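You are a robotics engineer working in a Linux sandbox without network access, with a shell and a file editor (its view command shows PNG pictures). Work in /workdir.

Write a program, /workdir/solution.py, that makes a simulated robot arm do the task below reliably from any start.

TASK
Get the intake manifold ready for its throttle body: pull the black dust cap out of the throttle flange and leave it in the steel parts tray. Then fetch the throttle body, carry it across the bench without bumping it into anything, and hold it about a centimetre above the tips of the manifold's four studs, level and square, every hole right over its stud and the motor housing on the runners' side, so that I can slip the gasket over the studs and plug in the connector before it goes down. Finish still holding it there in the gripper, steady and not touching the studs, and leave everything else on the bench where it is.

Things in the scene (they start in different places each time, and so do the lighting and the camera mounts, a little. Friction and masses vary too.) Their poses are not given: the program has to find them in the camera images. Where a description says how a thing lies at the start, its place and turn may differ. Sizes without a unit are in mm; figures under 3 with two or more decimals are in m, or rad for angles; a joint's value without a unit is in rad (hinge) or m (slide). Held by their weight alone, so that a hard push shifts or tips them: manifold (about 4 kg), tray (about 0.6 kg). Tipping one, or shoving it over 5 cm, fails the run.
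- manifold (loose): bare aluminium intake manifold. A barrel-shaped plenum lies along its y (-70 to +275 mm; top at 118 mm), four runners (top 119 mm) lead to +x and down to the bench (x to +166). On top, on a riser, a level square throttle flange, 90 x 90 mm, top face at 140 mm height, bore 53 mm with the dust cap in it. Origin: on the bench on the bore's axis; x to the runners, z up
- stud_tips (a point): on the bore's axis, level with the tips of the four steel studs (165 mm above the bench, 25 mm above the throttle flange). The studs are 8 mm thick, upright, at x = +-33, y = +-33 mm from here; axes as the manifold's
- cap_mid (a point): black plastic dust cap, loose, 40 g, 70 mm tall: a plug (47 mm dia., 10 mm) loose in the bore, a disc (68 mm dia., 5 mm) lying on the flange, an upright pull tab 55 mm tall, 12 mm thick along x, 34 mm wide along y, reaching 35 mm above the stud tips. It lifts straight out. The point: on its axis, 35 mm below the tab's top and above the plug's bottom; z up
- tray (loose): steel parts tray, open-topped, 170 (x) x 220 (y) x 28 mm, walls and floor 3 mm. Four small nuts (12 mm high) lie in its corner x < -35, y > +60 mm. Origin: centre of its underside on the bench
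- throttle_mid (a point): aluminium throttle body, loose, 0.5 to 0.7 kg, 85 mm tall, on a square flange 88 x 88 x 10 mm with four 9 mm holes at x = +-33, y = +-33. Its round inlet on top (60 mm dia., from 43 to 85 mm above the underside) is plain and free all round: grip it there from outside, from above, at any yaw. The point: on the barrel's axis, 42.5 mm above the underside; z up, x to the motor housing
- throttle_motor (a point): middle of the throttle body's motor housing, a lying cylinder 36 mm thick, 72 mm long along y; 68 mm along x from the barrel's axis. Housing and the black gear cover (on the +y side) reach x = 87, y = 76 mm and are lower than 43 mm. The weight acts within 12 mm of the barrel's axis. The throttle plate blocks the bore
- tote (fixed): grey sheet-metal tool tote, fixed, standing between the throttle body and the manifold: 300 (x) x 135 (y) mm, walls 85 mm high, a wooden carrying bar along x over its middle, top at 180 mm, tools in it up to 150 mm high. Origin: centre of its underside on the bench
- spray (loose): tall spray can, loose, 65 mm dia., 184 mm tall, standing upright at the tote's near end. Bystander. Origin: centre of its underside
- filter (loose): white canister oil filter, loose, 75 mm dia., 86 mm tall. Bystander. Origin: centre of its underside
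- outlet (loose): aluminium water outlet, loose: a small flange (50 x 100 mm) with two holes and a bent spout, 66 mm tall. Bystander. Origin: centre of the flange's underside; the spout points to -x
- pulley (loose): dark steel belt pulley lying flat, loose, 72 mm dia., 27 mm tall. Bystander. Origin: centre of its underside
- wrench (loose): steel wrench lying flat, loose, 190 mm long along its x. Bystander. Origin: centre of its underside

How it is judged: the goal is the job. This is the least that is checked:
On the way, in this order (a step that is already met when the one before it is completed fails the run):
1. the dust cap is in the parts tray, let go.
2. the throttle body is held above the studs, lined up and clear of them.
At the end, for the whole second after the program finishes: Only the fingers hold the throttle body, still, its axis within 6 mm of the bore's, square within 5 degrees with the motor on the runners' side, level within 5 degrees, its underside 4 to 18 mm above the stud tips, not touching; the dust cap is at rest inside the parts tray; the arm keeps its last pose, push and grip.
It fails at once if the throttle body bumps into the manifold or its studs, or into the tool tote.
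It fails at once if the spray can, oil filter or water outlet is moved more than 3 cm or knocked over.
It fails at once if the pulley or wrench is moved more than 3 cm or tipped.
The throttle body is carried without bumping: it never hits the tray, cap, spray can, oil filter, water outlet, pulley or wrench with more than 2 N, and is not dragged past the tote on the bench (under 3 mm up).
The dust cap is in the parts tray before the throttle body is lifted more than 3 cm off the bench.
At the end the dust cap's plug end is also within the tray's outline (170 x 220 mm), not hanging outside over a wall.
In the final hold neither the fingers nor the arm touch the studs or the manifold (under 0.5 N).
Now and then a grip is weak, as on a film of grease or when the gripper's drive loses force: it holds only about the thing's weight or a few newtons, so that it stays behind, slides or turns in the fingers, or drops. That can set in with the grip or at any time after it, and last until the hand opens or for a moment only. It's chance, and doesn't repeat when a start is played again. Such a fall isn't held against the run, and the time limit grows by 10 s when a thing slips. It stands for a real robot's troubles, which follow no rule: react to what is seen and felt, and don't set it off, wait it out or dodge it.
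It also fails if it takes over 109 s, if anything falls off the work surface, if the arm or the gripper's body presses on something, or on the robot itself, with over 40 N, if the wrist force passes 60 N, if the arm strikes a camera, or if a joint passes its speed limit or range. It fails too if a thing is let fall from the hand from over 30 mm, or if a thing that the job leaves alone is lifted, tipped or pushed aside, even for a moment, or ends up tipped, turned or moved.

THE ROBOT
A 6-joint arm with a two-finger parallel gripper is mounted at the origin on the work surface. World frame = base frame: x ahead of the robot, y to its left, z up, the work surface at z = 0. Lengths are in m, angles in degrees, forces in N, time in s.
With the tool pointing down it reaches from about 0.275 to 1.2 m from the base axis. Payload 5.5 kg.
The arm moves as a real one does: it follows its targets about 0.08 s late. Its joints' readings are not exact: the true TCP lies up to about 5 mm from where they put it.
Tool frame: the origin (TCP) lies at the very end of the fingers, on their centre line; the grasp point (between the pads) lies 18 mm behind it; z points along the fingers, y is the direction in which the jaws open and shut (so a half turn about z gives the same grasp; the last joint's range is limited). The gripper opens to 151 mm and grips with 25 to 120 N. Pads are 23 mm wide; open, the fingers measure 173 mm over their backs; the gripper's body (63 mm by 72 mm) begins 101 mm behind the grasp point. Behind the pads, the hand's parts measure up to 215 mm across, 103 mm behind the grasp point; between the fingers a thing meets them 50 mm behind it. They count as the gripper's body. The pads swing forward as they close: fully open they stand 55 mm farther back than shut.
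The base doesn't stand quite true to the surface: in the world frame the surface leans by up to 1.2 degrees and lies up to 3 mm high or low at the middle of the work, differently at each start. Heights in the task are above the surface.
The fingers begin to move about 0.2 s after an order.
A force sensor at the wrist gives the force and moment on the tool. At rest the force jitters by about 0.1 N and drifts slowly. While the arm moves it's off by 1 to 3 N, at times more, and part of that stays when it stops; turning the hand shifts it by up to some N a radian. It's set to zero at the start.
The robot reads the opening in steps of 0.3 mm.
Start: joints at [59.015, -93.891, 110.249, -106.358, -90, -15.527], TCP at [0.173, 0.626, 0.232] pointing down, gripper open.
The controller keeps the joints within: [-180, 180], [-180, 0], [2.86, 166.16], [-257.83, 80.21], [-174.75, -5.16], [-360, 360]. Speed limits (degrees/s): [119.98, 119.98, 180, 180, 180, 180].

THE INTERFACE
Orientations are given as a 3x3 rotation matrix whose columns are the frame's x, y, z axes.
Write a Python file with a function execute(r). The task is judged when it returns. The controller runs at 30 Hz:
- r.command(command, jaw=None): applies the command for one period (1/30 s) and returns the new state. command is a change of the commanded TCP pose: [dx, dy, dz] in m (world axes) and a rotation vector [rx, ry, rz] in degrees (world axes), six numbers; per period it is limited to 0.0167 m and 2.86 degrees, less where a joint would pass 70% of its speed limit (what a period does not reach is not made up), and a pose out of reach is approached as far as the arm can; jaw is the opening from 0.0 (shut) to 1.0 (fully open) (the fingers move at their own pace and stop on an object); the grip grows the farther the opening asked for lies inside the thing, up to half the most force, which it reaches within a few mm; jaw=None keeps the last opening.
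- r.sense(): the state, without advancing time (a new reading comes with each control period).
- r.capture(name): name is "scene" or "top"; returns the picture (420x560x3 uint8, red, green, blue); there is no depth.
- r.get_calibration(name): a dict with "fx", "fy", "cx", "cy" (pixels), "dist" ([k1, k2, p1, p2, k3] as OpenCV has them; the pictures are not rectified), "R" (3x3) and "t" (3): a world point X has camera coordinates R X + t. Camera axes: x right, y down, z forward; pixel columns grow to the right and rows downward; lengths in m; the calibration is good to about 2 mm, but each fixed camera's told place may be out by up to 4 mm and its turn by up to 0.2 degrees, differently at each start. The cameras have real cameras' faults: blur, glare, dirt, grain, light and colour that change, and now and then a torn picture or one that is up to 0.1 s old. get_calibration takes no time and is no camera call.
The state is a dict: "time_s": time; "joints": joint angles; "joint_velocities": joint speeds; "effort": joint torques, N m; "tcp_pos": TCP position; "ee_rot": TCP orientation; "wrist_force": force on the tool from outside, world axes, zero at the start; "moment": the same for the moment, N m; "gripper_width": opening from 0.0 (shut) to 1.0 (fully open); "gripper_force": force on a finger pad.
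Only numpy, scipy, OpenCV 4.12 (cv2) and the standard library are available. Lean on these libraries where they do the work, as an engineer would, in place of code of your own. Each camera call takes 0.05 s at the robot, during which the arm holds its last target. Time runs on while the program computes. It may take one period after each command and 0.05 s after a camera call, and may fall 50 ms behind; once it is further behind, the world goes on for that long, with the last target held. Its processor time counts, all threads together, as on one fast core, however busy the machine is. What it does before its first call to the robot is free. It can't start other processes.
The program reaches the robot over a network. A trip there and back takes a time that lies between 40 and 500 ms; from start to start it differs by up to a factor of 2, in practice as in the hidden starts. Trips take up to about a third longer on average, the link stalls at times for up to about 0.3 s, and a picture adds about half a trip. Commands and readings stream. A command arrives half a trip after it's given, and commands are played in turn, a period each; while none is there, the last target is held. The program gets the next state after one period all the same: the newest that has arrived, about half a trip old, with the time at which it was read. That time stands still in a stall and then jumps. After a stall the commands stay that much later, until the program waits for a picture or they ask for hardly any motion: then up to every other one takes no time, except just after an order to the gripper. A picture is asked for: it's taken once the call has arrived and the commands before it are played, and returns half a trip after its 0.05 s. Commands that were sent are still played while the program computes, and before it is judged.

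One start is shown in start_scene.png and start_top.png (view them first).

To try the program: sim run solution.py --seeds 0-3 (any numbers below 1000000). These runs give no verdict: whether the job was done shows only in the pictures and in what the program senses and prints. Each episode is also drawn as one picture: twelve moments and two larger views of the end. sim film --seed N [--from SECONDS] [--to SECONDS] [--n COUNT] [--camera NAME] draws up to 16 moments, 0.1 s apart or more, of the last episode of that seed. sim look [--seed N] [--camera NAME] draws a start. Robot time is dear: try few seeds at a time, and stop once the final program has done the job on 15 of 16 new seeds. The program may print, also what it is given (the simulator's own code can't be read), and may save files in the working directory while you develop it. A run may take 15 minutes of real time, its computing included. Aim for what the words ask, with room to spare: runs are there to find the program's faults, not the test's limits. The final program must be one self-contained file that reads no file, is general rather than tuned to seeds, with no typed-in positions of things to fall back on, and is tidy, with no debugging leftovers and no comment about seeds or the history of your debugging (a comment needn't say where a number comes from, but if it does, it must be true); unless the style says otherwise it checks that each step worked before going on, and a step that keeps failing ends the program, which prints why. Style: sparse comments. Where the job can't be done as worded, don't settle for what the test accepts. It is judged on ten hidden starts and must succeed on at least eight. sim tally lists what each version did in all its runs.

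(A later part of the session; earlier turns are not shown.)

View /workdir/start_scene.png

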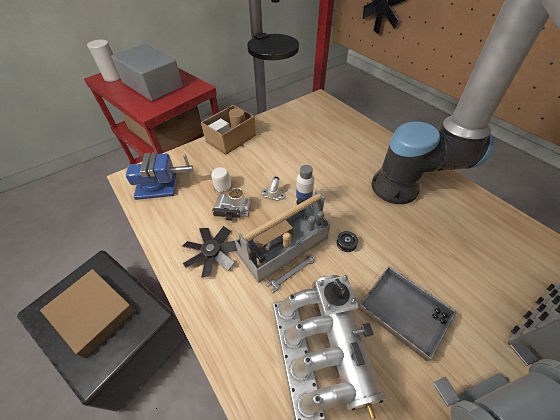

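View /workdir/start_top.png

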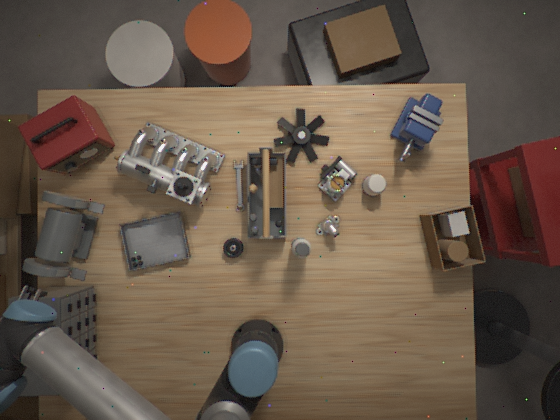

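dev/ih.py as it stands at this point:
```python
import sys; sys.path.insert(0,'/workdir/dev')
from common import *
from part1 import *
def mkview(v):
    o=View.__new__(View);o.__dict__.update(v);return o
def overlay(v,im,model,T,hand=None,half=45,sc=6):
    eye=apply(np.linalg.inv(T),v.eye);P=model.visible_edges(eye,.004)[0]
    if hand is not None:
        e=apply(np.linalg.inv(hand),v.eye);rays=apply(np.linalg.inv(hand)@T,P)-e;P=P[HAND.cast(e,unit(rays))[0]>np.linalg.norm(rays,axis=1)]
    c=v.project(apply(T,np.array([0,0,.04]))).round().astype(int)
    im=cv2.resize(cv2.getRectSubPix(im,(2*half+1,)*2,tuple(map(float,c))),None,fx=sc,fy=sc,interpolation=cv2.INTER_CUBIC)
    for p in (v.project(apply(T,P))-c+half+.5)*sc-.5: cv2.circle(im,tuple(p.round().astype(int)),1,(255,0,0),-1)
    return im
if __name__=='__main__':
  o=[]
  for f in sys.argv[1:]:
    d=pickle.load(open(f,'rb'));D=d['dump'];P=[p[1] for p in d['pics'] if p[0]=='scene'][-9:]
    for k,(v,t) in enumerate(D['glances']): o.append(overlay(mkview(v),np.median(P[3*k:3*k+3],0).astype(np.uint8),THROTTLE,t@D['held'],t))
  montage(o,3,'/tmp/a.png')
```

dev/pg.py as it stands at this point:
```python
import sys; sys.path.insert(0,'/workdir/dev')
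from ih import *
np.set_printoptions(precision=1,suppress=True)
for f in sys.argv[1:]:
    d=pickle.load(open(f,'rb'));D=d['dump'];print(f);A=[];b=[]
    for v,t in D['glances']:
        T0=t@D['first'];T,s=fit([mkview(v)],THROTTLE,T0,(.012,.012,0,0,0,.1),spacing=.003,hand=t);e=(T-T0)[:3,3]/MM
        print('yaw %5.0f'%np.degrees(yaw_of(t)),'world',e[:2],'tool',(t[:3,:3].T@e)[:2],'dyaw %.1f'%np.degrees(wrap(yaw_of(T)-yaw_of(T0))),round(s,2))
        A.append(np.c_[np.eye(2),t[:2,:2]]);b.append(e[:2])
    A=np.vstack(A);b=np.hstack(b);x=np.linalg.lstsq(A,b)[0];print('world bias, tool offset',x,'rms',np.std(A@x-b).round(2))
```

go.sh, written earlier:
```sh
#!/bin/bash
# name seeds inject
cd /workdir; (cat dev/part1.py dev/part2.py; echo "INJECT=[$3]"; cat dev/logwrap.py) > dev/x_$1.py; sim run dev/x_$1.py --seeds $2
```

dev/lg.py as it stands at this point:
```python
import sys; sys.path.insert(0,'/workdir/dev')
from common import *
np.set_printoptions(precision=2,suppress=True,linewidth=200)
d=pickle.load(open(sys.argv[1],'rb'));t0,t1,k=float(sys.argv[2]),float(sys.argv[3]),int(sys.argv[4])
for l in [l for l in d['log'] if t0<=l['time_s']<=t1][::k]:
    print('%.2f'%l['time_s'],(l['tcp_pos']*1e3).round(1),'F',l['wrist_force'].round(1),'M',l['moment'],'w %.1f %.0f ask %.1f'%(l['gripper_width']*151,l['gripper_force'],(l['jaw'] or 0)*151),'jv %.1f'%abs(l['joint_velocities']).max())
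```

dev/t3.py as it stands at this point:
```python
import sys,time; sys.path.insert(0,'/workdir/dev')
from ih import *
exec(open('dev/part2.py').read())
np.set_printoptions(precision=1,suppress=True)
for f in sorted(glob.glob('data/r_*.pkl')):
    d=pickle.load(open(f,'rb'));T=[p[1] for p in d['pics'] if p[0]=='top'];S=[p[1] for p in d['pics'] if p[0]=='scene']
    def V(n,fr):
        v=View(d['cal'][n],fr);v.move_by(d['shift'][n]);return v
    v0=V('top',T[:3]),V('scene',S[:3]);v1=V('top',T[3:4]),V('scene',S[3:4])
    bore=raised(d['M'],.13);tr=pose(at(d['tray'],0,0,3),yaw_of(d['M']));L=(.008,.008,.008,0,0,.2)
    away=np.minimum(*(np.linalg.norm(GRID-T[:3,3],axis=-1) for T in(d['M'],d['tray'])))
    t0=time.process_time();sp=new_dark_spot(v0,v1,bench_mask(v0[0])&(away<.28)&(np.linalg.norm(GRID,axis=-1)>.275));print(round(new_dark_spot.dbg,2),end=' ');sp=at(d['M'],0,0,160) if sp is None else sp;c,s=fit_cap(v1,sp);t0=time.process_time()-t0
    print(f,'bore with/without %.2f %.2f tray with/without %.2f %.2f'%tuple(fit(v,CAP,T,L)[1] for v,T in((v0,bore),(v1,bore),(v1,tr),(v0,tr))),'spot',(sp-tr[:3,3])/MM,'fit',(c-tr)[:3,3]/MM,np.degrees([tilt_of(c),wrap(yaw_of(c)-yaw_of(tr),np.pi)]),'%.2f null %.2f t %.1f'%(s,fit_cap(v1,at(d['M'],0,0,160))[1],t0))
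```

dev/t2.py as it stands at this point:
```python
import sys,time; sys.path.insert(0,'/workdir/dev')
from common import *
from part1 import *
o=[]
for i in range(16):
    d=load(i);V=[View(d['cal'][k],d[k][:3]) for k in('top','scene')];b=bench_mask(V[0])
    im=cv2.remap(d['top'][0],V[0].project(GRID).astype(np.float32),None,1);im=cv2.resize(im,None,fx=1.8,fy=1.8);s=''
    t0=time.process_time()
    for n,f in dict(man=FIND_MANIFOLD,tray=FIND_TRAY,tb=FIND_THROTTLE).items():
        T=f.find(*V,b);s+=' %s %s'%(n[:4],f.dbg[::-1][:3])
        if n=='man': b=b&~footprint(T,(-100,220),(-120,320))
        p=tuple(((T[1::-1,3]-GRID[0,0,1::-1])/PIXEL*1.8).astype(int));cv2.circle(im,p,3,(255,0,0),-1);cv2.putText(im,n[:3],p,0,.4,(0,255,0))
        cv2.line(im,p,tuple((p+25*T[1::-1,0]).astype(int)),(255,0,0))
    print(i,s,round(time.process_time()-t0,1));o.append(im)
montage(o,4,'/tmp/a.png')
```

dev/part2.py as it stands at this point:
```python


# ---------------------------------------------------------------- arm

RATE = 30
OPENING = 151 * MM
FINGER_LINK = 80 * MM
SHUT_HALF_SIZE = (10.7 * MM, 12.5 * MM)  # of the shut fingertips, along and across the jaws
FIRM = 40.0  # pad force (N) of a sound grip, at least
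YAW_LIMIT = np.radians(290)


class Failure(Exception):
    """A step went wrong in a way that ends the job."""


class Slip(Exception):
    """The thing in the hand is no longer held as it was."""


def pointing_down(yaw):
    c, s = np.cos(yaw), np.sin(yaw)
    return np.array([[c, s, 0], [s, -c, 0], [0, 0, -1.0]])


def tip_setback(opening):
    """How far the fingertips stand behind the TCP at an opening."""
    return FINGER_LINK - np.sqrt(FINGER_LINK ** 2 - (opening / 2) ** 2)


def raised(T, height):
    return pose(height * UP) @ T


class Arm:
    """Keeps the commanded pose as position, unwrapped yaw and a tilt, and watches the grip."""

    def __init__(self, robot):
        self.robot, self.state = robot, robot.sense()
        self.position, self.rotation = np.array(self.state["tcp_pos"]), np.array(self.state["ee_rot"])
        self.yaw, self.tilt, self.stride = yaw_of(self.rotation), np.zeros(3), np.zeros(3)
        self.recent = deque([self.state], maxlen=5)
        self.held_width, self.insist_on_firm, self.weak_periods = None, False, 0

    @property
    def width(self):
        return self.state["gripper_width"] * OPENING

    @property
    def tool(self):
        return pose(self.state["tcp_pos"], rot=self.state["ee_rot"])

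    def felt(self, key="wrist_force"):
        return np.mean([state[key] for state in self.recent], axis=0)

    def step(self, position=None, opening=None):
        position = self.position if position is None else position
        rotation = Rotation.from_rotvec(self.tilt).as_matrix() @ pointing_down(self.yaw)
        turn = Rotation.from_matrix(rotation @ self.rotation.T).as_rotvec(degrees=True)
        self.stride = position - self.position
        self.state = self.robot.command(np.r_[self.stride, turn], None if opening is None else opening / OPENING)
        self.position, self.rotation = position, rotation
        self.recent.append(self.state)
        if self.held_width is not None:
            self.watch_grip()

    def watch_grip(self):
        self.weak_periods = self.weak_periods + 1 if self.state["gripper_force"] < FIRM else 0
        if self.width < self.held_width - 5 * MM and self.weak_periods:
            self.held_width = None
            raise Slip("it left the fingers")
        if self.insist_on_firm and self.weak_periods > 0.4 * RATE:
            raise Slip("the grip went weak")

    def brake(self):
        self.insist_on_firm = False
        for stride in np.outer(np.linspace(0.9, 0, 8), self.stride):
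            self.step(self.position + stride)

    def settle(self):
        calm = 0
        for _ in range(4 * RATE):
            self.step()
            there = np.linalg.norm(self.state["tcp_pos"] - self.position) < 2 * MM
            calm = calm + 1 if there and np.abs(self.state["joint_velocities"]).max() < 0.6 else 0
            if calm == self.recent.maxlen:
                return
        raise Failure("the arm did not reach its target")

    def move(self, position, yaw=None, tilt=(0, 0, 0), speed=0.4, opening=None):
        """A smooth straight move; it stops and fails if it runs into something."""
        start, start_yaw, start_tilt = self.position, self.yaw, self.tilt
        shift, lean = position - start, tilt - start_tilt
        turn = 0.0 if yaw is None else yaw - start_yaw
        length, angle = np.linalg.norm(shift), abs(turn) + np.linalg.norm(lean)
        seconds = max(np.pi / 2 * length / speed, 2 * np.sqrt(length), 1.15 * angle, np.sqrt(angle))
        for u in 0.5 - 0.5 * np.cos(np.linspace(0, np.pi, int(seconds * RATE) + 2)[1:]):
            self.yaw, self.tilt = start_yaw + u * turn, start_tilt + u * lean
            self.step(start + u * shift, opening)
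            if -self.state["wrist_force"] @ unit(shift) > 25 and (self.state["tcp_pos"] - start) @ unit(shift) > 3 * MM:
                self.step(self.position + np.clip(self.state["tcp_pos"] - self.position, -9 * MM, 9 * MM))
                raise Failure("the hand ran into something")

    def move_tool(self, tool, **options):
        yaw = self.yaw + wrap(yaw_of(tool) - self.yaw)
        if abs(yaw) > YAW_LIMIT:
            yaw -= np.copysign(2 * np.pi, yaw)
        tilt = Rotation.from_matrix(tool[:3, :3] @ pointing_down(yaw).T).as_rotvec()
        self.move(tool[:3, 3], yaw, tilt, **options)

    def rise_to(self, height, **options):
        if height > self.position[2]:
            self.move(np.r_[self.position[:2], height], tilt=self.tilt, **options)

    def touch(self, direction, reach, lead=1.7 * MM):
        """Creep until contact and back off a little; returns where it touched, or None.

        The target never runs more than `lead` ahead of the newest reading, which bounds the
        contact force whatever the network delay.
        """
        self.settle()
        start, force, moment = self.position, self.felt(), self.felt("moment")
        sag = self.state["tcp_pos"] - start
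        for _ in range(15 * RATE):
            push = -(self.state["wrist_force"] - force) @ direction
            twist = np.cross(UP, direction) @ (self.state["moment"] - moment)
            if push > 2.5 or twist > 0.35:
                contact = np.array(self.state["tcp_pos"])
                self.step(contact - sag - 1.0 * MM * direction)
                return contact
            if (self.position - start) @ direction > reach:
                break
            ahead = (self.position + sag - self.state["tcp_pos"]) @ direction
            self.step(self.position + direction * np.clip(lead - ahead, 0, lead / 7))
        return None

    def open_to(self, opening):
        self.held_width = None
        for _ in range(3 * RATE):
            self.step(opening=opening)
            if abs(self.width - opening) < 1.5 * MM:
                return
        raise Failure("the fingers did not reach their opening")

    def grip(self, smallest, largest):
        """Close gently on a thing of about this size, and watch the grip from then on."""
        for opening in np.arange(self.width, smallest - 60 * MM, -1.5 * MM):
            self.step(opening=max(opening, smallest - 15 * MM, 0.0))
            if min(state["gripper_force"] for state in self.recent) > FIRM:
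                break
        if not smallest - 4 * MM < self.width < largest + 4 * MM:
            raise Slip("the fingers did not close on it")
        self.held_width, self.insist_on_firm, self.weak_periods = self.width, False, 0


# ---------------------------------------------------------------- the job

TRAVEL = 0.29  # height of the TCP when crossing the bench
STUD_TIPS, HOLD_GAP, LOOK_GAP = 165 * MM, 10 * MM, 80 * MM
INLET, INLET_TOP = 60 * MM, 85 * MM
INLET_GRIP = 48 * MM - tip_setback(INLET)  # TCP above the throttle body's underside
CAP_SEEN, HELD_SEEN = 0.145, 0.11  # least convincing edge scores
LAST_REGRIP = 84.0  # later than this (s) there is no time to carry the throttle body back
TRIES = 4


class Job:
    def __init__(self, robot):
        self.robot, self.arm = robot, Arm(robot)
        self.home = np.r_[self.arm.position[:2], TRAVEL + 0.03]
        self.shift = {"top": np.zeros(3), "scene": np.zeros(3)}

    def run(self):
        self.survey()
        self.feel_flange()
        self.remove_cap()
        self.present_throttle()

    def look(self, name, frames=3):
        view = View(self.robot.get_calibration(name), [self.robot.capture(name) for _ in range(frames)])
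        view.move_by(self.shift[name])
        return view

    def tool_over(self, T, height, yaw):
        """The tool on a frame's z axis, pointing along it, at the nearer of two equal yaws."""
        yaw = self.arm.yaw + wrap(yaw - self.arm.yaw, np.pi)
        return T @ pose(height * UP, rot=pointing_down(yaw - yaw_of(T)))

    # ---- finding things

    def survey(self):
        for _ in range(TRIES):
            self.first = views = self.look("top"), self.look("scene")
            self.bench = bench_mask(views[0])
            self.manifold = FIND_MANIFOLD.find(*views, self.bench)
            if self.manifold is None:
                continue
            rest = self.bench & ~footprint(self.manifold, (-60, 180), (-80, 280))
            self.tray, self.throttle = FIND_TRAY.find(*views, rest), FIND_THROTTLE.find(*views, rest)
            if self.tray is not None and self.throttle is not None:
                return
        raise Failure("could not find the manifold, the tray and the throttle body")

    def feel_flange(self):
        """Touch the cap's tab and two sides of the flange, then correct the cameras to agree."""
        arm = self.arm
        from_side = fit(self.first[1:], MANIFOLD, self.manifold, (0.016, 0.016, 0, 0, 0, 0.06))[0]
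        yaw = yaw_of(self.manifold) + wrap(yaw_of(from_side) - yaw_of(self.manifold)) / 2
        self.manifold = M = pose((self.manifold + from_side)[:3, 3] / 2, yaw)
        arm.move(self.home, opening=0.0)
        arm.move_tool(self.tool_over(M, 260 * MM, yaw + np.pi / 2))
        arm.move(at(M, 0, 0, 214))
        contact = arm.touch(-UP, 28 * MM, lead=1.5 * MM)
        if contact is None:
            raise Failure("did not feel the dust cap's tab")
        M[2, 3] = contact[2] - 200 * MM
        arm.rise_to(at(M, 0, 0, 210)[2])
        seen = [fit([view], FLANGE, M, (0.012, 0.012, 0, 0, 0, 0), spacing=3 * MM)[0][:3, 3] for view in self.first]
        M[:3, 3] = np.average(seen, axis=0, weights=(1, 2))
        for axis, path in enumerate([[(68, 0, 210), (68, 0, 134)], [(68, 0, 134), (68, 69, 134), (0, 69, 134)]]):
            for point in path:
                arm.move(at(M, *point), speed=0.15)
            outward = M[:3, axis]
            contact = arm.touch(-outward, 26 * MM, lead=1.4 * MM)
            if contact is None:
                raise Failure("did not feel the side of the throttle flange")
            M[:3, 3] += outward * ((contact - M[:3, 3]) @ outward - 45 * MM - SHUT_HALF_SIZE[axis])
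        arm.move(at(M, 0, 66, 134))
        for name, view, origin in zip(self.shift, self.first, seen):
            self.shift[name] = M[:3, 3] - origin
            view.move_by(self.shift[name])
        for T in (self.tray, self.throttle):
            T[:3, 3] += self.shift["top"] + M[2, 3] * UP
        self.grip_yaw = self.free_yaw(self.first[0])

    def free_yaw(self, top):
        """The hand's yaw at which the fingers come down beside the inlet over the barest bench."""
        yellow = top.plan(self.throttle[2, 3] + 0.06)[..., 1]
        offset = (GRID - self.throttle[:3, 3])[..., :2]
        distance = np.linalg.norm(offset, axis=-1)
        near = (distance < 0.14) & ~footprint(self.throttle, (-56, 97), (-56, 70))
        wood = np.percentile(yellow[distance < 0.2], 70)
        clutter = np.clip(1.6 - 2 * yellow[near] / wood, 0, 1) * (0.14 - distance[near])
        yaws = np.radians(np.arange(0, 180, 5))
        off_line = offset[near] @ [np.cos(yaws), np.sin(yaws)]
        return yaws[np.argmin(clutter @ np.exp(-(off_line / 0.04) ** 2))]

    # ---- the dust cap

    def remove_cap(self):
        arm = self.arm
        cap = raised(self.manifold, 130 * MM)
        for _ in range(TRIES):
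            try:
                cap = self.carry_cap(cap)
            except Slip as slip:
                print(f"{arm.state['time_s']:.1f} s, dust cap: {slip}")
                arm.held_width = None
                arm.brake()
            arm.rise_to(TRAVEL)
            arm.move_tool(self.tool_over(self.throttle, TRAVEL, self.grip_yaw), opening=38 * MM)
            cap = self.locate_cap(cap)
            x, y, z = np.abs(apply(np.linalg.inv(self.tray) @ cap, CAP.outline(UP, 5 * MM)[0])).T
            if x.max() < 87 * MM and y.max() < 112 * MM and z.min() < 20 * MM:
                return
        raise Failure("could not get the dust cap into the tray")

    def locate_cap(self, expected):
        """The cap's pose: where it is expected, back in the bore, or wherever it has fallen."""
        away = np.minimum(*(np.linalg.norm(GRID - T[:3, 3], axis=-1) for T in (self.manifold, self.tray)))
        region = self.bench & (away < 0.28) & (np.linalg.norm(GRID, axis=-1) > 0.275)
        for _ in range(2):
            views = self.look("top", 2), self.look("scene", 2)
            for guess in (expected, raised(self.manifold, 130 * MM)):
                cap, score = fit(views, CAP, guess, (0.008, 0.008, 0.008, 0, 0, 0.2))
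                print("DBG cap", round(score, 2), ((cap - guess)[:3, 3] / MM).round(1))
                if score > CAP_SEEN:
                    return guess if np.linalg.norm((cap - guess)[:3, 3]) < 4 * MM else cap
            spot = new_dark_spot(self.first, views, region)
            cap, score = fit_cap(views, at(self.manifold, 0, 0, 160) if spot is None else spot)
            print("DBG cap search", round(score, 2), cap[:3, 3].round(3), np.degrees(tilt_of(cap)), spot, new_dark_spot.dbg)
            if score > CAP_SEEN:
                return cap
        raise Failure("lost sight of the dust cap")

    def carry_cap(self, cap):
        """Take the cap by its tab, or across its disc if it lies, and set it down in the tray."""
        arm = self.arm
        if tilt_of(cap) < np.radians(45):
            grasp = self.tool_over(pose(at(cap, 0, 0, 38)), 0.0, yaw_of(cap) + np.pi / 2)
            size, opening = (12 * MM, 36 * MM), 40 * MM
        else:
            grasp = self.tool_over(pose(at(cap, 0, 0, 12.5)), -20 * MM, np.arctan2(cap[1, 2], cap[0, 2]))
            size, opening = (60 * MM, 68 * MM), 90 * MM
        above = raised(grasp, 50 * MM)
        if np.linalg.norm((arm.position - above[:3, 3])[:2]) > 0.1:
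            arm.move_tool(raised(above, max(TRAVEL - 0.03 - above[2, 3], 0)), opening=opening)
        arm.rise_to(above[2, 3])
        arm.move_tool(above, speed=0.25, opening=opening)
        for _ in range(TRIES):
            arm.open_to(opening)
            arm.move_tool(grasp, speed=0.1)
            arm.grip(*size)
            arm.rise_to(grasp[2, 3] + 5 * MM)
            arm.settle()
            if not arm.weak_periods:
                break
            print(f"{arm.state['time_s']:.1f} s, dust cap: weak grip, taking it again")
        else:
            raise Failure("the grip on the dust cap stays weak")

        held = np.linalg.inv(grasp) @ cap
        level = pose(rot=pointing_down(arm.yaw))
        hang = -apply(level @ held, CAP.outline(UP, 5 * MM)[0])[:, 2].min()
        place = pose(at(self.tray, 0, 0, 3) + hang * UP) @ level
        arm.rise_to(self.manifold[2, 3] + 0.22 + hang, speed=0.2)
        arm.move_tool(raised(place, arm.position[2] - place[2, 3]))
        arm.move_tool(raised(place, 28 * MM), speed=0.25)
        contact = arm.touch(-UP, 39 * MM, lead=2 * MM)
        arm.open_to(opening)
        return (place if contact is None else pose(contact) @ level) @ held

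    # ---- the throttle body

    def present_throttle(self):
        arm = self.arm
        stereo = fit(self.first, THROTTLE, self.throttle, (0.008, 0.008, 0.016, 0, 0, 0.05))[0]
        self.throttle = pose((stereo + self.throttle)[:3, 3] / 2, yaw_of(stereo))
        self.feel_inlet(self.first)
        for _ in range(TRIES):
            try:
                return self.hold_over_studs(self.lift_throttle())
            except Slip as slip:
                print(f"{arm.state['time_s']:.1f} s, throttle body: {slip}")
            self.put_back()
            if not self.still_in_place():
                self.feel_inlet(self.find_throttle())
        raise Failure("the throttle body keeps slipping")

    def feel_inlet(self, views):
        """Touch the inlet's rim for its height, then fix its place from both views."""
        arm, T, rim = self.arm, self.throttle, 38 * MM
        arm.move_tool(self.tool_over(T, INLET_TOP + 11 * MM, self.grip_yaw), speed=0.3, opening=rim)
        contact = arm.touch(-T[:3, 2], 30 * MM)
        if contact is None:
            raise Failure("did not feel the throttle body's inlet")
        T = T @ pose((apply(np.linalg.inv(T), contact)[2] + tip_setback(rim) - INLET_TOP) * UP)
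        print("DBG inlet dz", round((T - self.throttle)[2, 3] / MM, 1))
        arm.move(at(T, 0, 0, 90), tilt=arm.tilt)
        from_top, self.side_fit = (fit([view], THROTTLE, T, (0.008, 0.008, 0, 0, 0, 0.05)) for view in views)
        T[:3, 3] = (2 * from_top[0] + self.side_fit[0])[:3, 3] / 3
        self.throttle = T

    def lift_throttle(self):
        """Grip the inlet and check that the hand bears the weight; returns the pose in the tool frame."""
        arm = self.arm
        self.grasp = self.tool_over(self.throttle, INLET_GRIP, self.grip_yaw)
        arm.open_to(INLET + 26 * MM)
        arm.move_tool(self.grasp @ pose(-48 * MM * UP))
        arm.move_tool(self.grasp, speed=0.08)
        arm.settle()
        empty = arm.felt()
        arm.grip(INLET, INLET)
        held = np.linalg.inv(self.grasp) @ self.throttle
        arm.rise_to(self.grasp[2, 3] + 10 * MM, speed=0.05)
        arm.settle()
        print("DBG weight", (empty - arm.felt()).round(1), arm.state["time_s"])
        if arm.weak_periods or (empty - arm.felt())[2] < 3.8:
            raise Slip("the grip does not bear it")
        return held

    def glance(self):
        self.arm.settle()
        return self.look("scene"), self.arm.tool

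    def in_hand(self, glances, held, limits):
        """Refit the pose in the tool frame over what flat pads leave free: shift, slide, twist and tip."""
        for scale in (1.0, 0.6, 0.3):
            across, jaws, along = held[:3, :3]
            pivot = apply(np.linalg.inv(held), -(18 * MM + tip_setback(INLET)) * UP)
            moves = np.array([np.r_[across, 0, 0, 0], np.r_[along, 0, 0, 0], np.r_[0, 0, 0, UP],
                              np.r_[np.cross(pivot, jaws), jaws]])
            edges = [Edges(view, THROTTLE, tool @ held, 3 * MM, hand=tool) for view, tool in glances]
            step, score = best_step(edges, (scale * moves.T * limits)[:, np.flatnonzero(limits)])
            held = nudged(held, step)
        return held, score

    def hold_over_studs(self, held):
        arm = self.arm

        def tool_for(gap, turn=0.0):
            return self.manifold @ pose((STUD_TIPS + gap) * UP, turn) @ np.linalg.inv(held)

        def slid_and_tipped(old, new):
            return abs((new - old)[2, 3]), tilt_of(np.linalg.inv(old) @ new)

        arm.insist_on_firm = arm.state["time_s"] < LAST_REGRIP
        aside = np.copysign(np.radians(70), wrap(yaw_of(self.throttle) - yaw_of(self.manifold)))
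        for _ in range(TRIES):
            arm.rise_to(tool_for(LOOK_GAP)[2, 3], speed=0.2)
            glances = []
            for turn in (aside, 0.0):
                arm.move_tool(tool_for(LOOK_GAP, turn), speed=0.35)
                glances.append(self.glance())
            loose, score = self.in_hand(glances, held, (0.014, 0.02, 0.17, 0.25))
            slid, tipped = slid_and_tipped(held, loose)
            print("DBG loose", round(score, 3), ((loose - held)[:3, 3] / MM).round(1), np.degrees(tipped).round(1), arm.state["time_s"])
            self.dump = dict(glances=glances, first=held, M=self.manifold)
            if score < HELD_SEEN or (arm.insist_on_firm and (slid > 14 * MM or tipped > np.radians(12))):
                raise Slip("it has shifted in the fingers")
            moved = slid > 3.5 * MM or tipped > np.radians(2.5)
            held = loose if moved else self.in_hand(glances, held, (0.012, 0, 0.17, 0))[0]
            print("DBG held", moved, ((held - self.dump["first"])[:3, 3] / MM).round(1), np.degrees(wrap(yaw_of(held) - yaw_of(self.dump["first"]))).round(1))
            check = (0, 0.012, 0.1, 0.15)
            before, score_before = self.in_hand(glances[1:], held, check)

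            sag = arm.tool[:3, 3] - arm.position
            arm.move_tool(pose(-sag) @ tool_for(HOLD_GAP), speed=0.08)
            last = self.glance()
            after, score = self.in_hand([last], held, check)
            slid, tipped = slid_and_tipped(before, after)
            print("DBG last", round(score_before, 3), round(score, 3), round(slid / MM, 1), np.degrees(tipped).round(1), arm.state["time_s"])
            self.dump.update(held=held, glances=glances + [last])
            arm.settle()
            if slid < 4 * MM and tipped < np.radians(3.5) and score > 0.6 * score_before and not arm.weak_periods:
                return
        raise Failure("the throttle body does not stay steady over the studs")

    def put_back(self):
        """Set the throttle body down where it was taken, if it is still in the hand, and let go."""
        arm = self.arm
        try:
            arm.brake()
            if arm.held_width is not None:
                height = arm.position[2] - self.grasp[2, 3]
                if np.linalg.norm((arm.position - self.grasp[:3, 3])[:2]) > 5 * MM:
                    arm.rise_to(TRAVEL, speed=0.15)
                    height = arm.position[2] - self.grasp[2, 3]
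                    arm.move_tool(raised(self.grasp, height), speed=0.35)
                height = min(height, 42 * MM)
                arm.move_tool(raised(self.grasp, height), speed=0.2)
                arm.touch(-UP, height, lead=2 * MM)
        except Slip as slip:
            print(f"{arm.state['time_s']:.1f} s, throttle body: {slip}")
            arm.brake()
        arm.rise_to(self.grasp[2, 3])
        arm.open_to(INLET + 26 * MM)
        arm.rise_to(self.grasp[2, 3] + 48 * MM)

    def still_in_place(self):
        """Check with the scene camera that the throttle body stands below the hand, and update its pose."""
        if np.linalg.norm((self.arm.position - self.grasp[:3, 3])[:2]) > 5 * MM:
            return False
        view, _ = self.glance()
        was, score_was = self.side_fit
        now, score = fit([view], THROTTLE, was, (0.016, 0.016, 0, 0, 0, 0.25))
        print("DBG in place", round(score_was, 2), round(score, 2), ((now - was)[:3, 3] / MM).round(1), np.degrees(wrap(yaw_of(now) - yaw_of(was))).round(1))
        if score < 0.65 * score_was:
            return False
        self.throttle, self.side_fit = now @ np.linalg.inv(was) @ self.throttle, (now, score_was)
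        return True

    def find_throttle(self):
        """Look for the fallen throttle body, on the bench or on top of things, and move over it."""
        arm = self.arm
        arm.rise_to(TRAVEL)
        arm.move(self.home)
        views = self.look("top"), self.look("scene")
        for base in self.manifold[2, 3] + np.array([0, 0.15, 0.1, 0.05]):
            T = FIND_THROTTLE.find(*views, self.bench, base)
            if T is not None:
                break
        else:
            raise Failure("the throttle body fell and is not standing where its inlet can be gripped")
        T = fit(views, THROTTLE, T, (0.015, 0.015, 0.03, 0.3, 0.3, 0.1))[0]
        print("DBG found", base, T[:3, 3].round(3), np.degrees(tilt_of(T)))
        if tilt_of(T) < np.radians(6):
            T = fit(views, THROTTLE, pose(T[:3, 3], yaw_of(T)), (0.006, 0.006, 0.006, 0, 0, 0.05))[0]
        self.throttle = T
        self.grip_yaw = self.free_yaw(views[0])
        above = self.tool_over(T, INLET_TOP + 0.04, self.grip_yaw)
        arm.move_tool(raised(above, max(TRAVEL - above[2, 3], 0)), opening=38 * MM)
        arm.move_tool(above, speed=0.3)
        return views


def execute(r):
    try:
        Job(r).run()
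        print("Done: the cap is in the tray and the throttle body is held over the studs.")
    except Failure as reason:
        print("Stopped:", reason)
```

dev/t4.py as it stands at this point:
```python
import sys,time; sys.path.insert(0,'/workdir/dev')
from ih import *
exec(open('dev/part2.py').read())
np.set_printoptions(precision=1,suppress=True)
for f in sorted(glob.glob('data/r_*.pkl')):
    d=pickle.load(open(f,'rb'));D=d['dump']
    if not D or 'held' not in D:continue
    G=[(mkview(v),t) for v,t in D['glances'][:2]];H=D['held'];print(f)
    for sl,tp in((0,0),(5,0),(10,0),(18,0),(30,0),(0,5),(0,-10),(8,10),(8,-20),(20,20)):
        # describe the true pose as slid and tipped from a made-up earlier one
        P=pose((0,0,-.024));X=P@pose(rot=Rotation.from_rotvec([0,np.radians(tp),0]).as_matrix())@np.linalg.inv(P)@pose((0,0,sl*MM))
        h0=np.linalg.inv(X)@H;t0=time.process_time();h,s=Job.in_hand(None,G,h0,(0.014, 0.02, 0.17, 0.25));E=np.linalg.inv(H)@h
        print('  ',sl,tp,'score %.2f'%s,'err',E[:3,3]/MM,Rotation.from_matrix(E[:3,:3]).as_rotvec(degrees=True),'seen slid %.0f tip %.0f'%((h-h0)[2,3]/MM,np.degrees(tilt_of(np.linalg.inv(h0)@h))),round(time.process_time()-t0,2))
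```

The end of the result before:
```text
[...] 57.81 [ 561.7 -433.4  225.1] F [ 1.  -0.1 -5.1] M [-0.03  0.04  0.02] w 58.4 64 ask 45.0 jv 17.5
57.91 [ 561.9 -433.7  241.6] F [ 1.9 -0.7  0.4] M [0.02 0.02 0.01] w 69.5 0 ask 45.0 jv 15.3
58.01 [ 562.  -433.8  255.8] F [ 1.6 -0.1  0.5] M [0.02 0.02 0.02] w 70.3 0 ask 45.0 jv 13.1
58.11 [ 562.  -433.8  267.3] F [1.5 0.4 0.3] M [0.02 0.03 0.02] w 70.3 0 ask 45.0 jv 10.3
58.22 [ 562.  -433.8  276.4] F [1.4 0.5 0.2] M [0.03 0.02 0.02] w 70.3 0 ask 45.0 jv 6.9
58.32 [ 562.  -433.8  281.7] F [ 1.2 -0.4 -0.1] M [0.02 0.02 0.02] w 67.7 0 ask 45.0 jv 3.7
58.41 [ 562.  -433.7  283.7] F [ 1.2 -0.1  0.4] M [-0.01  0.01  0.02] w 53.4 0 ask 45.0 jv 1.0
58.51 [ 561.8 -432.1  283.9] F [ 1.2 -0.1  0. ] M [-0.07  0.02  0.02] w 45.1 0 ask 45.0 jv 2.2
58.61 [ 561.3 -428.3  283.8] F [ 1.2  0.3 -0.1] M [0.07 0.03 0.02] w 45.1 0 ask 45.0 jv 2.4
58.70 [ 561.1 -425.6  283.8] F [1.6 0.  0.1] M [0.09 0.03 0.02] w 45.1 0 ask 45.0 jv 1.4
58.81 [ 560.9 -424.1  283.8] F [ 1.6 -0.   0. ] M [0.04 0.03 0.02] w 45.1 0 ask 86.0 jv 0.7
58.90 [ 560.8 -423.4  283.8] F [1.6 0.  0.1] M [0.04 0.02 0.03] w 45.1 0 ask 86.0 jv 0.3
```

```bash
cd /workdir; python3 - <<'E'
import sys; sys.path.insert(0,'/workdir/dev')
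from ih import *
exec(open('dev/part2.py').read())
np.set_printoptions(precision=1,suppress=True)
d=pickle.load(open('data/r_216336995.pkl','rb'));D=d['dump'];G=[(mkview(v),t) for v,t in D['glances']];P=[p[1] for p in d['pics'] if p[0]=='scene'][-9:]
firm,s=Job.in_hand(None,G[:2],D['first'],(.012,0,.17,0));print(s,(firm-D['first'])[:3,3]/MM)
o=[overlay(v,np.median(P[3*k:3*k+3],0).astype(np.uint8),THROTTLE,t@H,t,sc=7) for H in(D['held'],firm) for k,(v,t) in enumerate(G)]
montage(o,3,'/tmp/a.png')
print(np.round([l['moment'] for l in d['log'] if abs(l['time_s']-68.2)<.1],3),np.round([l['moment'] for l in d['log'] if abs(l['time_s']-45.3)<.1],3))
E
python3 dev/pg.py data/r_216336995.pkl; python3 dev/lg.py data/r_216336995.pkl 66 68.5 3
```

View /tmp/a.png

```text
0.14357555908685599 [ 2.2 -0.   0. ]
[[0.  0.1 0. ]
 [0.  0.1 0. ]
 [0.  0.1 0. ]
 [0.  0.1 0. ]
 [0.  0.1 0. ]
 [0.  0.1 0. ]] [[0.  0.1 0. ]
 [0.1 0.1 0. ]
 [0.  0.1 0. ]
 [0.  0.1 0. ]
 [0.  0.1 0. ]
 [0.  0.1 0. ]]
data/r_216336995.pkl
yaw   114 world [-3.4  1.1] tool [ 2.4 -2.7] dyaw 0.0 0.17
yaw    44 world [0.2 1.9] tool [ 1.5 -1.2] dyaw 1.5 0.16
yaw    42 world [0.2 3.5] tool [ 2.5 -2.5] dyaw 0.3 0.2
world bias, tool offset [-0.4 -0.6  2.7 -2. ] rms 0.47
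66.01 [ 376.2 -300.5   44.4] F [-0.2  0.  -0.6] M [ 0.03  0.03 -0.  ] w 86.1 0 ask 86.0 jv 2.8
66.12 [ 376.2 -300.5   43.5] F [-0.2  0.1 -0.1] M [ 0.03  0.03 -0.01] w 86.1 0 ask 86.0 jv 0.3
66.21 [ 376.2 -300.6   43.5] F [-0.2  0.   0. ] M [ 0.03  0.02 -0.01] w 86.1 0 ask 86.0 jv 0.1
66.31 [ 376.2 -300.6   43.5] F [-0.1  0.2  0.1] M [ 0.03  0.02 -0.01] w 86.1 0 ask 84.6 jv 0.2
66.42 [ 376.3 -300.6   43.5] F [-0.1 -0.  -0.1] M [ 0.04  0.03 -0.01] w 86.1 0 ask 80.1 jv 0.1
66.51 [ 376.3 -300.6   43.5] F [-0.3  0.1 -0. ] M [ 0.04  0.03 -0.01] w 86.1 0 ask 75.6 jv 0.1
66.62 [ 376.3 -300.6   43.5] F [-0.2  0.1  0.1] M [ 0.03  0.03 -0.01] w 86.1 0 ask 71.1 jv 0.1
66.72 [ 376.3 -300.6   43.5] F [-0.3  0.2 -0. ] M [ 0.04  0.03 -0.01] w 86.1 0 ask 66.6 jv 0.1
66.82 [ 376.3 -300.6   43.5] F [-0.3  0.2 -0.2] M [ 0.04  0.03 -0.01] w 81.7 0 ask 62.1 jv 0.1
66.92 [ 376.3 -300.6   43.5] F [-0.4  0.2  0. ] M [ 0.04  0.02 -0.02] w 77.3 0 ask 57.6 jv 0.1
67.02 [ 376.3 -300.6   43.5] F [-0.3 -0.  -0.1] M [ 0.03  0.03 -0.01] w 72.9 0 ask 53.1 jv 0.1
67.12 [ 376.3 -300.6   43.5] F [-0.2  0.1 -0.2] M [ 0.04  0.04 -0.  ] w 68.2 0 ask 48.6 jv 0.1
67.21 [ 376.2 -300.5   43.5] F [-0.3  0.4 -0.4] M [ 0.1   0.02 -0.  ] w 64.1 0 ask 45.0 jv 0.1
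67.31 [ 376.2 -300.6   43.6] F [-2.5  3.8 11.2] M [1.82 1.35 0.01] w 59.6 17 ask 45.0 jv 0.7
67.42 [ 376.4 -301.    44. ] F [-1.5  2.8 12.6] M [ 1.77  1.36 -0.05] w 58.6 61 ask 45.0 jv 0.0
67.52 [ 376.4 -301.    44. ] F [-1.4  2.9 12.6] M [ 1.78  1.37 -0.05] w 58.6 61 ask 45.0 jv 0.1
67.62 [ 376.4 -301.    44. ] F [-1.5  2.7 12.5] M [ 1.77  1.38 -0.05] w 58.6 61 ask 45.0 jv 0.1
67.71 [ 376.4 -301.    44. ] F [-1.4  2.8 12.5] M [ 1.78  1.37 -0.04] w 58.6 61 ask 45.0 jv 0.0
67.82 [ 376.3 -300.8   44.3] F [ 1.3 -1.2 -3.6] M [-0.33 -0.26 -0.01] w 58.4 64 ask 45.0 jv 2.2
67.91 [ 375.9 -300.    46.1] F [-0.2  0.7 -6.6] M [0.11 0.19 0.  ] w 58.4 65 ask 45.0 jv 6.0
68.02 [ 375.9 -300.    50.6] F [ 0.2  0.2 -5.5] M [0.02 0.13 0.  ] w 58.4 65 ask 45.0 jv 5.0
68.12 [ 376.  -300.2   52.9] F [ 0.1  0.5 -5.9] M [0.01 0.11 0.02] w 58.4 65 ask 45.0 jv 1.1
68.22 [ 376.  -300.1   53. ] F [ 0.3  0.2 -6.6] M [0.04 0.15 0.01] w 58.4 65 ask 45.0 jv 0.2
68.32 [ 375.9 -300.    53. ] F [ 0.2  0.2 -6.7] M [0.03 0.14 0.01] w 58.4 65 ask 45.0 jv 0.1
68.42 [ 375.9 -300.    53. ] F [ 0.1  0.2 -6.5] M [0.02 0.13 0.01] w 58.4 65 ask 45.0 jv 0.1
```

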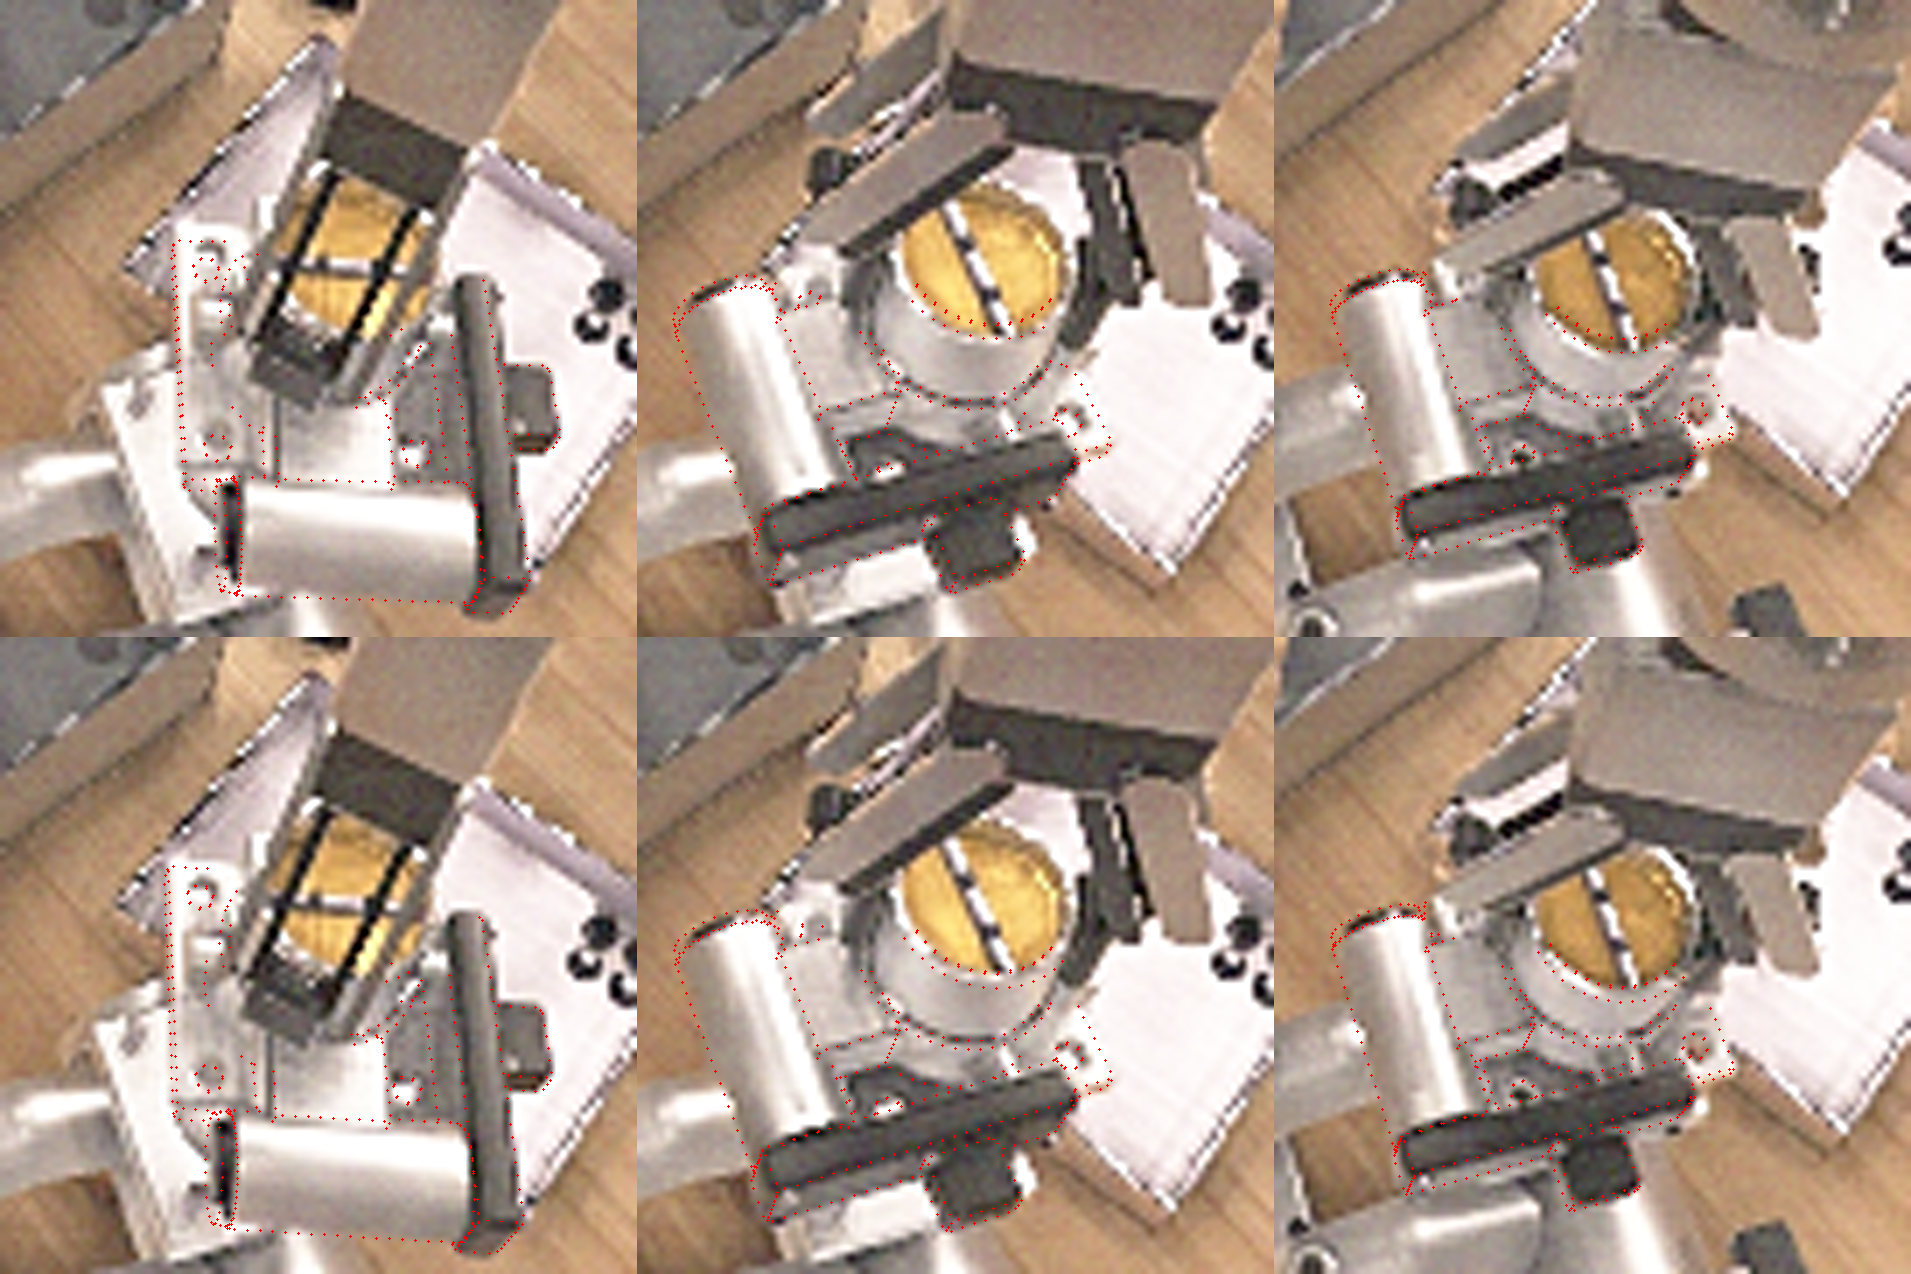

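```bash
cd /workdir; python3 - <<'E'
s=open('dev/part2.py').read()
a=s.index("    def in_hand");b=s.index("    def hold_over")
s=s[:a]+'''    def in_hand(self, glances, held, limits):
        """Refit the pose in the tool frame: shifts across, between and along the pads, twist and tip."""
        for scale in (1.0, 0.6, 0.3):
            shifts, jaws = np.c_[held[:3, :3], np.zeros((3, 3))], held[1, :3]
            pivot = apply(np.linalg.inv(held), -(18 * MM + tip_setback(INLET)) * UP)
            moves = np.vstack([shifts, np.r_[0, 0, 0, UP], np.r_[np.cross(pivot, jaws), jaws]])
            edges = [Edges(view, THROTTLE, tool @ held, 3 * MM, hand=tool) for view, tool in glances]
            step, score = best_step(edges, (scale * moves.T * limits)[:, np.flatnonzero(limits)])
            held = nudged(held, step)
        return held, score

'''+s[b:]
open('dev/part2.py','w').write(s)
E
cat > dev/t4.py <<'E'
import sys,time; sys.path.insert(0,'/workdir/dev')
from ih import *
exec(open('dev/part2.py').read())
np.set_printoptions(precision=1,suppress=True)
for f in sorted(glob.glob('data/r_*.pkl')):
    d=pickle.load(open(f,'rb'));D=d['dump']
    if not D or 'held' not in D:continue
    G=[(mkview(v),t) for v,t in D['glances'][:2]];H=Job.in_hand(None,G,D['first'],(.01,0,0,.1,0))[0];print(f,end=' ')
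    for sl,tp in((0,0),(4,0),(7,0),(10,0),(0,4),(0,-4),(0,7),(0,-7),(5,5)):
        P=pose((0,0,-.024));X=P@pose(rot=Rotation.from_rotvec([0,np.radians(tp),0]).as_matrix())@np.linalg.inv(P)@pose((0,0,sl*MM))
        h0=np.linalg.inv(X)@H;h,s=Job.in_hand(None,G,h0,(0.014,.001,0.02, 0.17, 0.25));hf,sf=Job.in_hand(None,G,h0,(0.012,.001,0, 0.17, 0))
        print('| %d,%d: %.2f %4.1f %4.1f'%(sl,tp,s/sf,(h-h0)[2,3]/MM,np.degrees(tilt_of(np.linalg.inv(h0)@h))),end=' ')
    print('%.2f'%s)
E
OPENBLAS_NUM_THREADS=1 python3 dev/t4.py
```

```text
data/r_215509597.pkl | 0,0: 1.03  0.5  5.0 | 4,0: 1.05  4.5  5.0 | 7,0: 1.14  7.6  5.0 | 10,0: 1.29 10.6  5.0 | 0,4: 1.44  0.5  9.0 | 0,-4: 1.02  1.0  1.1 | 0,7: 1.79  0.2 12.0 | 0,-7: 1.19  1.3  2.3 | 5,5: 1.31  3.4  6.6 0.20
data/r_215509628.pkl | 0,0: 1.02  1.6  0.4 | 4,0: 1.18  5.2  0.5 | 7,0: 1.42  8.5  0.5 | 10,0: 1.65 11.9  0.4 | 0,4: 1.18  1.8  4.4 | 0,-4: 1.09  2.6  3.7 | 0,7: 1.50  1.9  7.4 | 0,-7: 1.24  3.0  6.9 | 5,5: 1.24  6.8  5.2 0.24
data/r_215509652.pkl | 0,0: 0.98 -0.0  0.5 | 4,0: 1.05  4.2  0.2 | 7,0: 1.18  7.4  0.1 | 10,0: 1.44 11.0  0.3 | 0,4: 1.12 -1.8  2.4 | 0,-4: 1.11  0.2  4.3 | 0,7: 1.31 -1.5  5.7 | 0,-7: 1.38  0.9  7.1 | 5,5: 1.07  6.1  4.9 0.16
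data/r_215645014.pkl | 0,0: 1.01 -1.7  1.3 | 4,0: 1.02  2.7  1.7 | 7,0: 1.13  5.1  1.1 | 10,0: 1.26  8.9  1.6 | 0,4: 1.37 -1.7  5.5 | 0,-4: 1.02  0.2  0.3 | 0,7: 1.71 -0.7  9.5 | 0,-7: 1.18 -0.1  5.8 | 5,5: 1.26  4.3  8.5 0.20
data/r_215760367.pkl | 0,0: 1.02  2.0  0.7 | 4,0: 1.19  5.8  0.8 | 7,0: 1.43  8.9  0.3 | 10,0: 1.60 12.7  0.5 | 0,4: 1.17  1.8  4.4 | 0,-4: 1.11  2.8  3.2 | 0,7: 1.47  1.7  7.2 | 0,-7: 1.27  3.8  6.6 | 5,5: 1.24  6.7  5.2 0.23
data/r_215760413.pkl | 0,0: 1.02 -1.4  0.5 | 4,0: 1.03  2.2  0.5 | 7,0: 1.14  5.1  0.3 | 10,0: 1.27  7.9  0.5 | 0,4: 1.09 -1.3  4.4 | 0,-4: 1.19 -1.8  3.9 | 0,7: 1.23 -1.1  7.5 | 0,-7: 1.43 -1.5  6.7 | 5,5: 1.11  4.2  5.5 0.17
data/r_216336995.pkl | 0,0: 1.02 -1.1  0.6 | 4,0: 1.19  2.9  0.4 | 7,0: 1.38  5.9  0.4 | 10,0: 1.48  8.9  0.3 | 0,4: 1.19 -1.1  3.6 | 0,-4: 1.22 -0.6  4.3 | 0,7: 1.49 -0.8  6.4 | 0,-7: 1.62 -0.2  7.4 | 5,5: 1.13  3.9  4.5 0.16
```

```bash
cd /workdir; python3 - <<'E'
s=open('dev/part2.py').read()
a=s.index("            loose, score = self.in_hand");b=s.index("            before, score_before")
s=s[:a]+'''            firm, firm_score = self.in_hand(glances, held, (0.012, 0.001, 0, 0.17, 0))
            loose, score = self.in_hand(glances, held, (0.014, 0.001, 0.02, 0.17, 0.25))
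            slid, tipped = slid_and_tipped(held, loose)
            moved = score > 1.07 * firm_score
            print("DBG loose", round(score, 3), round(score / firm_score, 2), ((loose - held)[:3, 3] / MM).round(1), np.degrees(tipped).round(1), "firm", ((firm - held)[:3, 3] / MM).round(1), np.degrees(wrap(yaw_of(firm) - yaw_of(held))).round(1))
            self.dump = dict(glances=glances, first=held, M=self.manifold)
            if score < HELD_SEEN or (moved and arm.insist_on_firm and (slid > 8 * MM or tipped > np.radians(4))):
                raise Slip("it has shifted in the fingers")
            held = loose if moved else firm
            check = (0, 0, 0.012, 0.1, 0.15)
'''+s[b:]
s=s.replace("FIRM = 40.0","FIRM = 50.0").replace("0.145, 0.11","0.145, 0.095")
s=s.replace('''                return
        raise Failure("the throttle body does not stay''','''                return
            if arm.state["time_s"] > LAST_LOOK:
                break
        raise Failure("the throttle body does not stay''')
s=s.replace("TRIES = 4\n","LAST_LOOK = 97.0  # nor, later than this, to measure it once more\nTRIES = 4\n")
s=s.replace('''            x, y, z = np.abs(apply(np.linalg.inv(self.tray) @ cap, CAP.outline(UP, 5 * MM)[0])).T
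            if x.max() < 87 * MM and y.max() < 112 * MM and z.min() < 20 * MM:
''','''            plug_and_tab = apply(np.linalg.inv(self.tray) @ cap, np.outer((0, 50 * MM), UP))
            if np.all(abs(plug_and_tab) < np.array([78, 103, 70]) * MM):
''')
open('dev/part2.py','w').write(s)
E
dev/go.sh n 10-17 "" | grep -v drawn
```

```text
seed 10: ran (64.16 s, 3.23 s of it while the program computed)
  peaks (forces smoothed over 0.04 s; joint_speed as a share of its limit): {'wrist_N': 21.56, 'joint_speed': 0.55}
  printed:
    DBG cap 0.2 [ 0.2  1.3 -3.2]
    DBG inlet dz -1.1
    DBG weight [-0.1 -0.1  6. ] 50.6167
    DBG loose 0.235 1.09 [ 2.3 -1.6 -2.7] 0.4 firm [ 1.4 -1.   0. ] -0.8
    DBG last 0.227 0.185 2.3 0.9 61.325
    data/r_216783150.pkl
seed 11: ran (64.66 s, 3.23 s of it while the program computed)
  peaks (forces smoothed over 0.04 s; joint_speed as a share of its limit): {'wrist_N': 22.2, 'joint_speed': 0.48}
  printed:
    26.3 s, dust cap: weak grip, taking it again
    DBG cap 0.25 [-4.8  0.4 -4.5]
    DBG inlet dz 3.0
    DBG weight [-0.2 -0.1  6.4] 50.6917
    DBG loose 0.148 1.01 [3.3 0.3 1. ] 1.8 firm [4.5 0.3 0. ] -0.2
    DBG last 0.145 0.136 0.4 3.5 61.9833
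    data/r_216783070.pkl
seed 12: ran (59.43 s, 3.28 s of it while the program computed)
  peaks (forces smoothed over 0.04 s; joint_speed as a share of its limit): {'wrist_N': 21.6, 'joint_speed': 0.45}
  printed:
    DBG cap 0.27 [-0.7  0.  -4.7]
    DBG inlet dz 0.8
    DBG weight [0.  0.2 6.2] 46.0833
    DBG loose 0.232 1.01 [ 5.5 -1.  -1.4] 1.3 firm [ 4.4 -1.   0. ] 1.4
    DBG last 0.189 0.213 0.9 0.3 56.9583
    data/r_216783132.pkl
seed 13: ran (67.23 s, 3.31 s of it while the program computed)
  peaks (forces smoothed over 0.04 s; joint_speed as a share of its limit): {'wrist_N': 24.59, 'joint_speed': 0.42}
  printed:
    DBG cap 0.24 [ 1.7  2.1 -3.5]
    DBG inlet dz -0.9
    DBG weight [ 0.3 -0.1  6.2] 53.1333
    DBG loose 0.213 1.03 [ 5.3 -1.1 -2.4] 1.1 firm [ 3.7 -1.   0. ] -1.5
    DBG last 0.208 0.193 1.9 1.0 64.2417
    data/r_216783077.pkl
seed 14: ran (65.1 s, 3.15 s of it while the program computed)
  peaks (forces smoothed over 0.04 s; joint_speed as a share of its limit): {'wrist_N': 24.31, 'joint_speed': 0.44}
  printed:
    DBG cap 0.21 [-2.5  3.1 -6. ]
    DBG inlet dz 5.4
    DBG weight [-0.   0.3  6. ] 51.3333
    DBG loose 0.168 1.02 [3.9 1.1 0.1] 0.6 firm [4.4 0.9 0. ] 0.2
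    DBG last 0.219 0.172 2.0 0.2 62.2667
    data/r_216861622.pkl
seed 15: ran (62.12 s, 3.31 s of it while the program computed)
  peaks (forces smoothed over 0.04 s; joint_speed as a share of its limit): {'wrist_N': 23.4, 'joint_speed': 0.51}
  printed:
    DBG cap 0.26 [-0.8  0.5 -5.6]
    DBG inlet dz -3.0
    DBG weight [0.  0.2 5.7] 48.525
    DBG loose 0.207 0.99 [ 3.4 -0.1  0.8] 1.3 firm [ 2.1 -0.1  0. ] 0.4
    DBG last 0.197 0.199 0.8 0.6 59.4583
    data/r_216868762.pkl
seed 16: ran (59.33 s, 3.02 s of it while the program computed)
  peaks (forces smoothed over 0.04 s; joint_speed as a share of its limit): {'wrist_N': 25.64, 'joint_speed': 0.48}
  printed:
    DBG cap 0.3 [ 0.   0.4 -1.7]
    DBG inlet dz 5.3
    DBG weight [0.2 0.2 5. ] 46.1917
    DBG loose 0.277 1.08 [ 4.8 -0.7 -1.8] 1.0 firm [ 4.4 -1.3  0. ] -0.1
    DBG last 0.243 0.18 0.3 1.2 56.7083
    data/r_216873342.pkl
seed 17: ran (60.57 s, 3.4 s of it while the program computed)
  peaks (forces smoothed over 0.04 s; joint_speed as a share of its limit): {'wrist_N': 22.87, 'joint_speed': 0.43}
  printed:
    DBG cap 0.22 [ 0.2  0.8 -2.9]
    DBG inlet dz -4.7
    DBG weight [0.  0.1 5.6] 47.125
    DBG loose 0.168 1.01 [5.4 1.  1.7] 0.9 firm [4.7 1.6 0. ] 0.6
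    DBG last 0.218 0.164 1.3 0.2 58.025
    data/r_216877295.pkl
8 run
```

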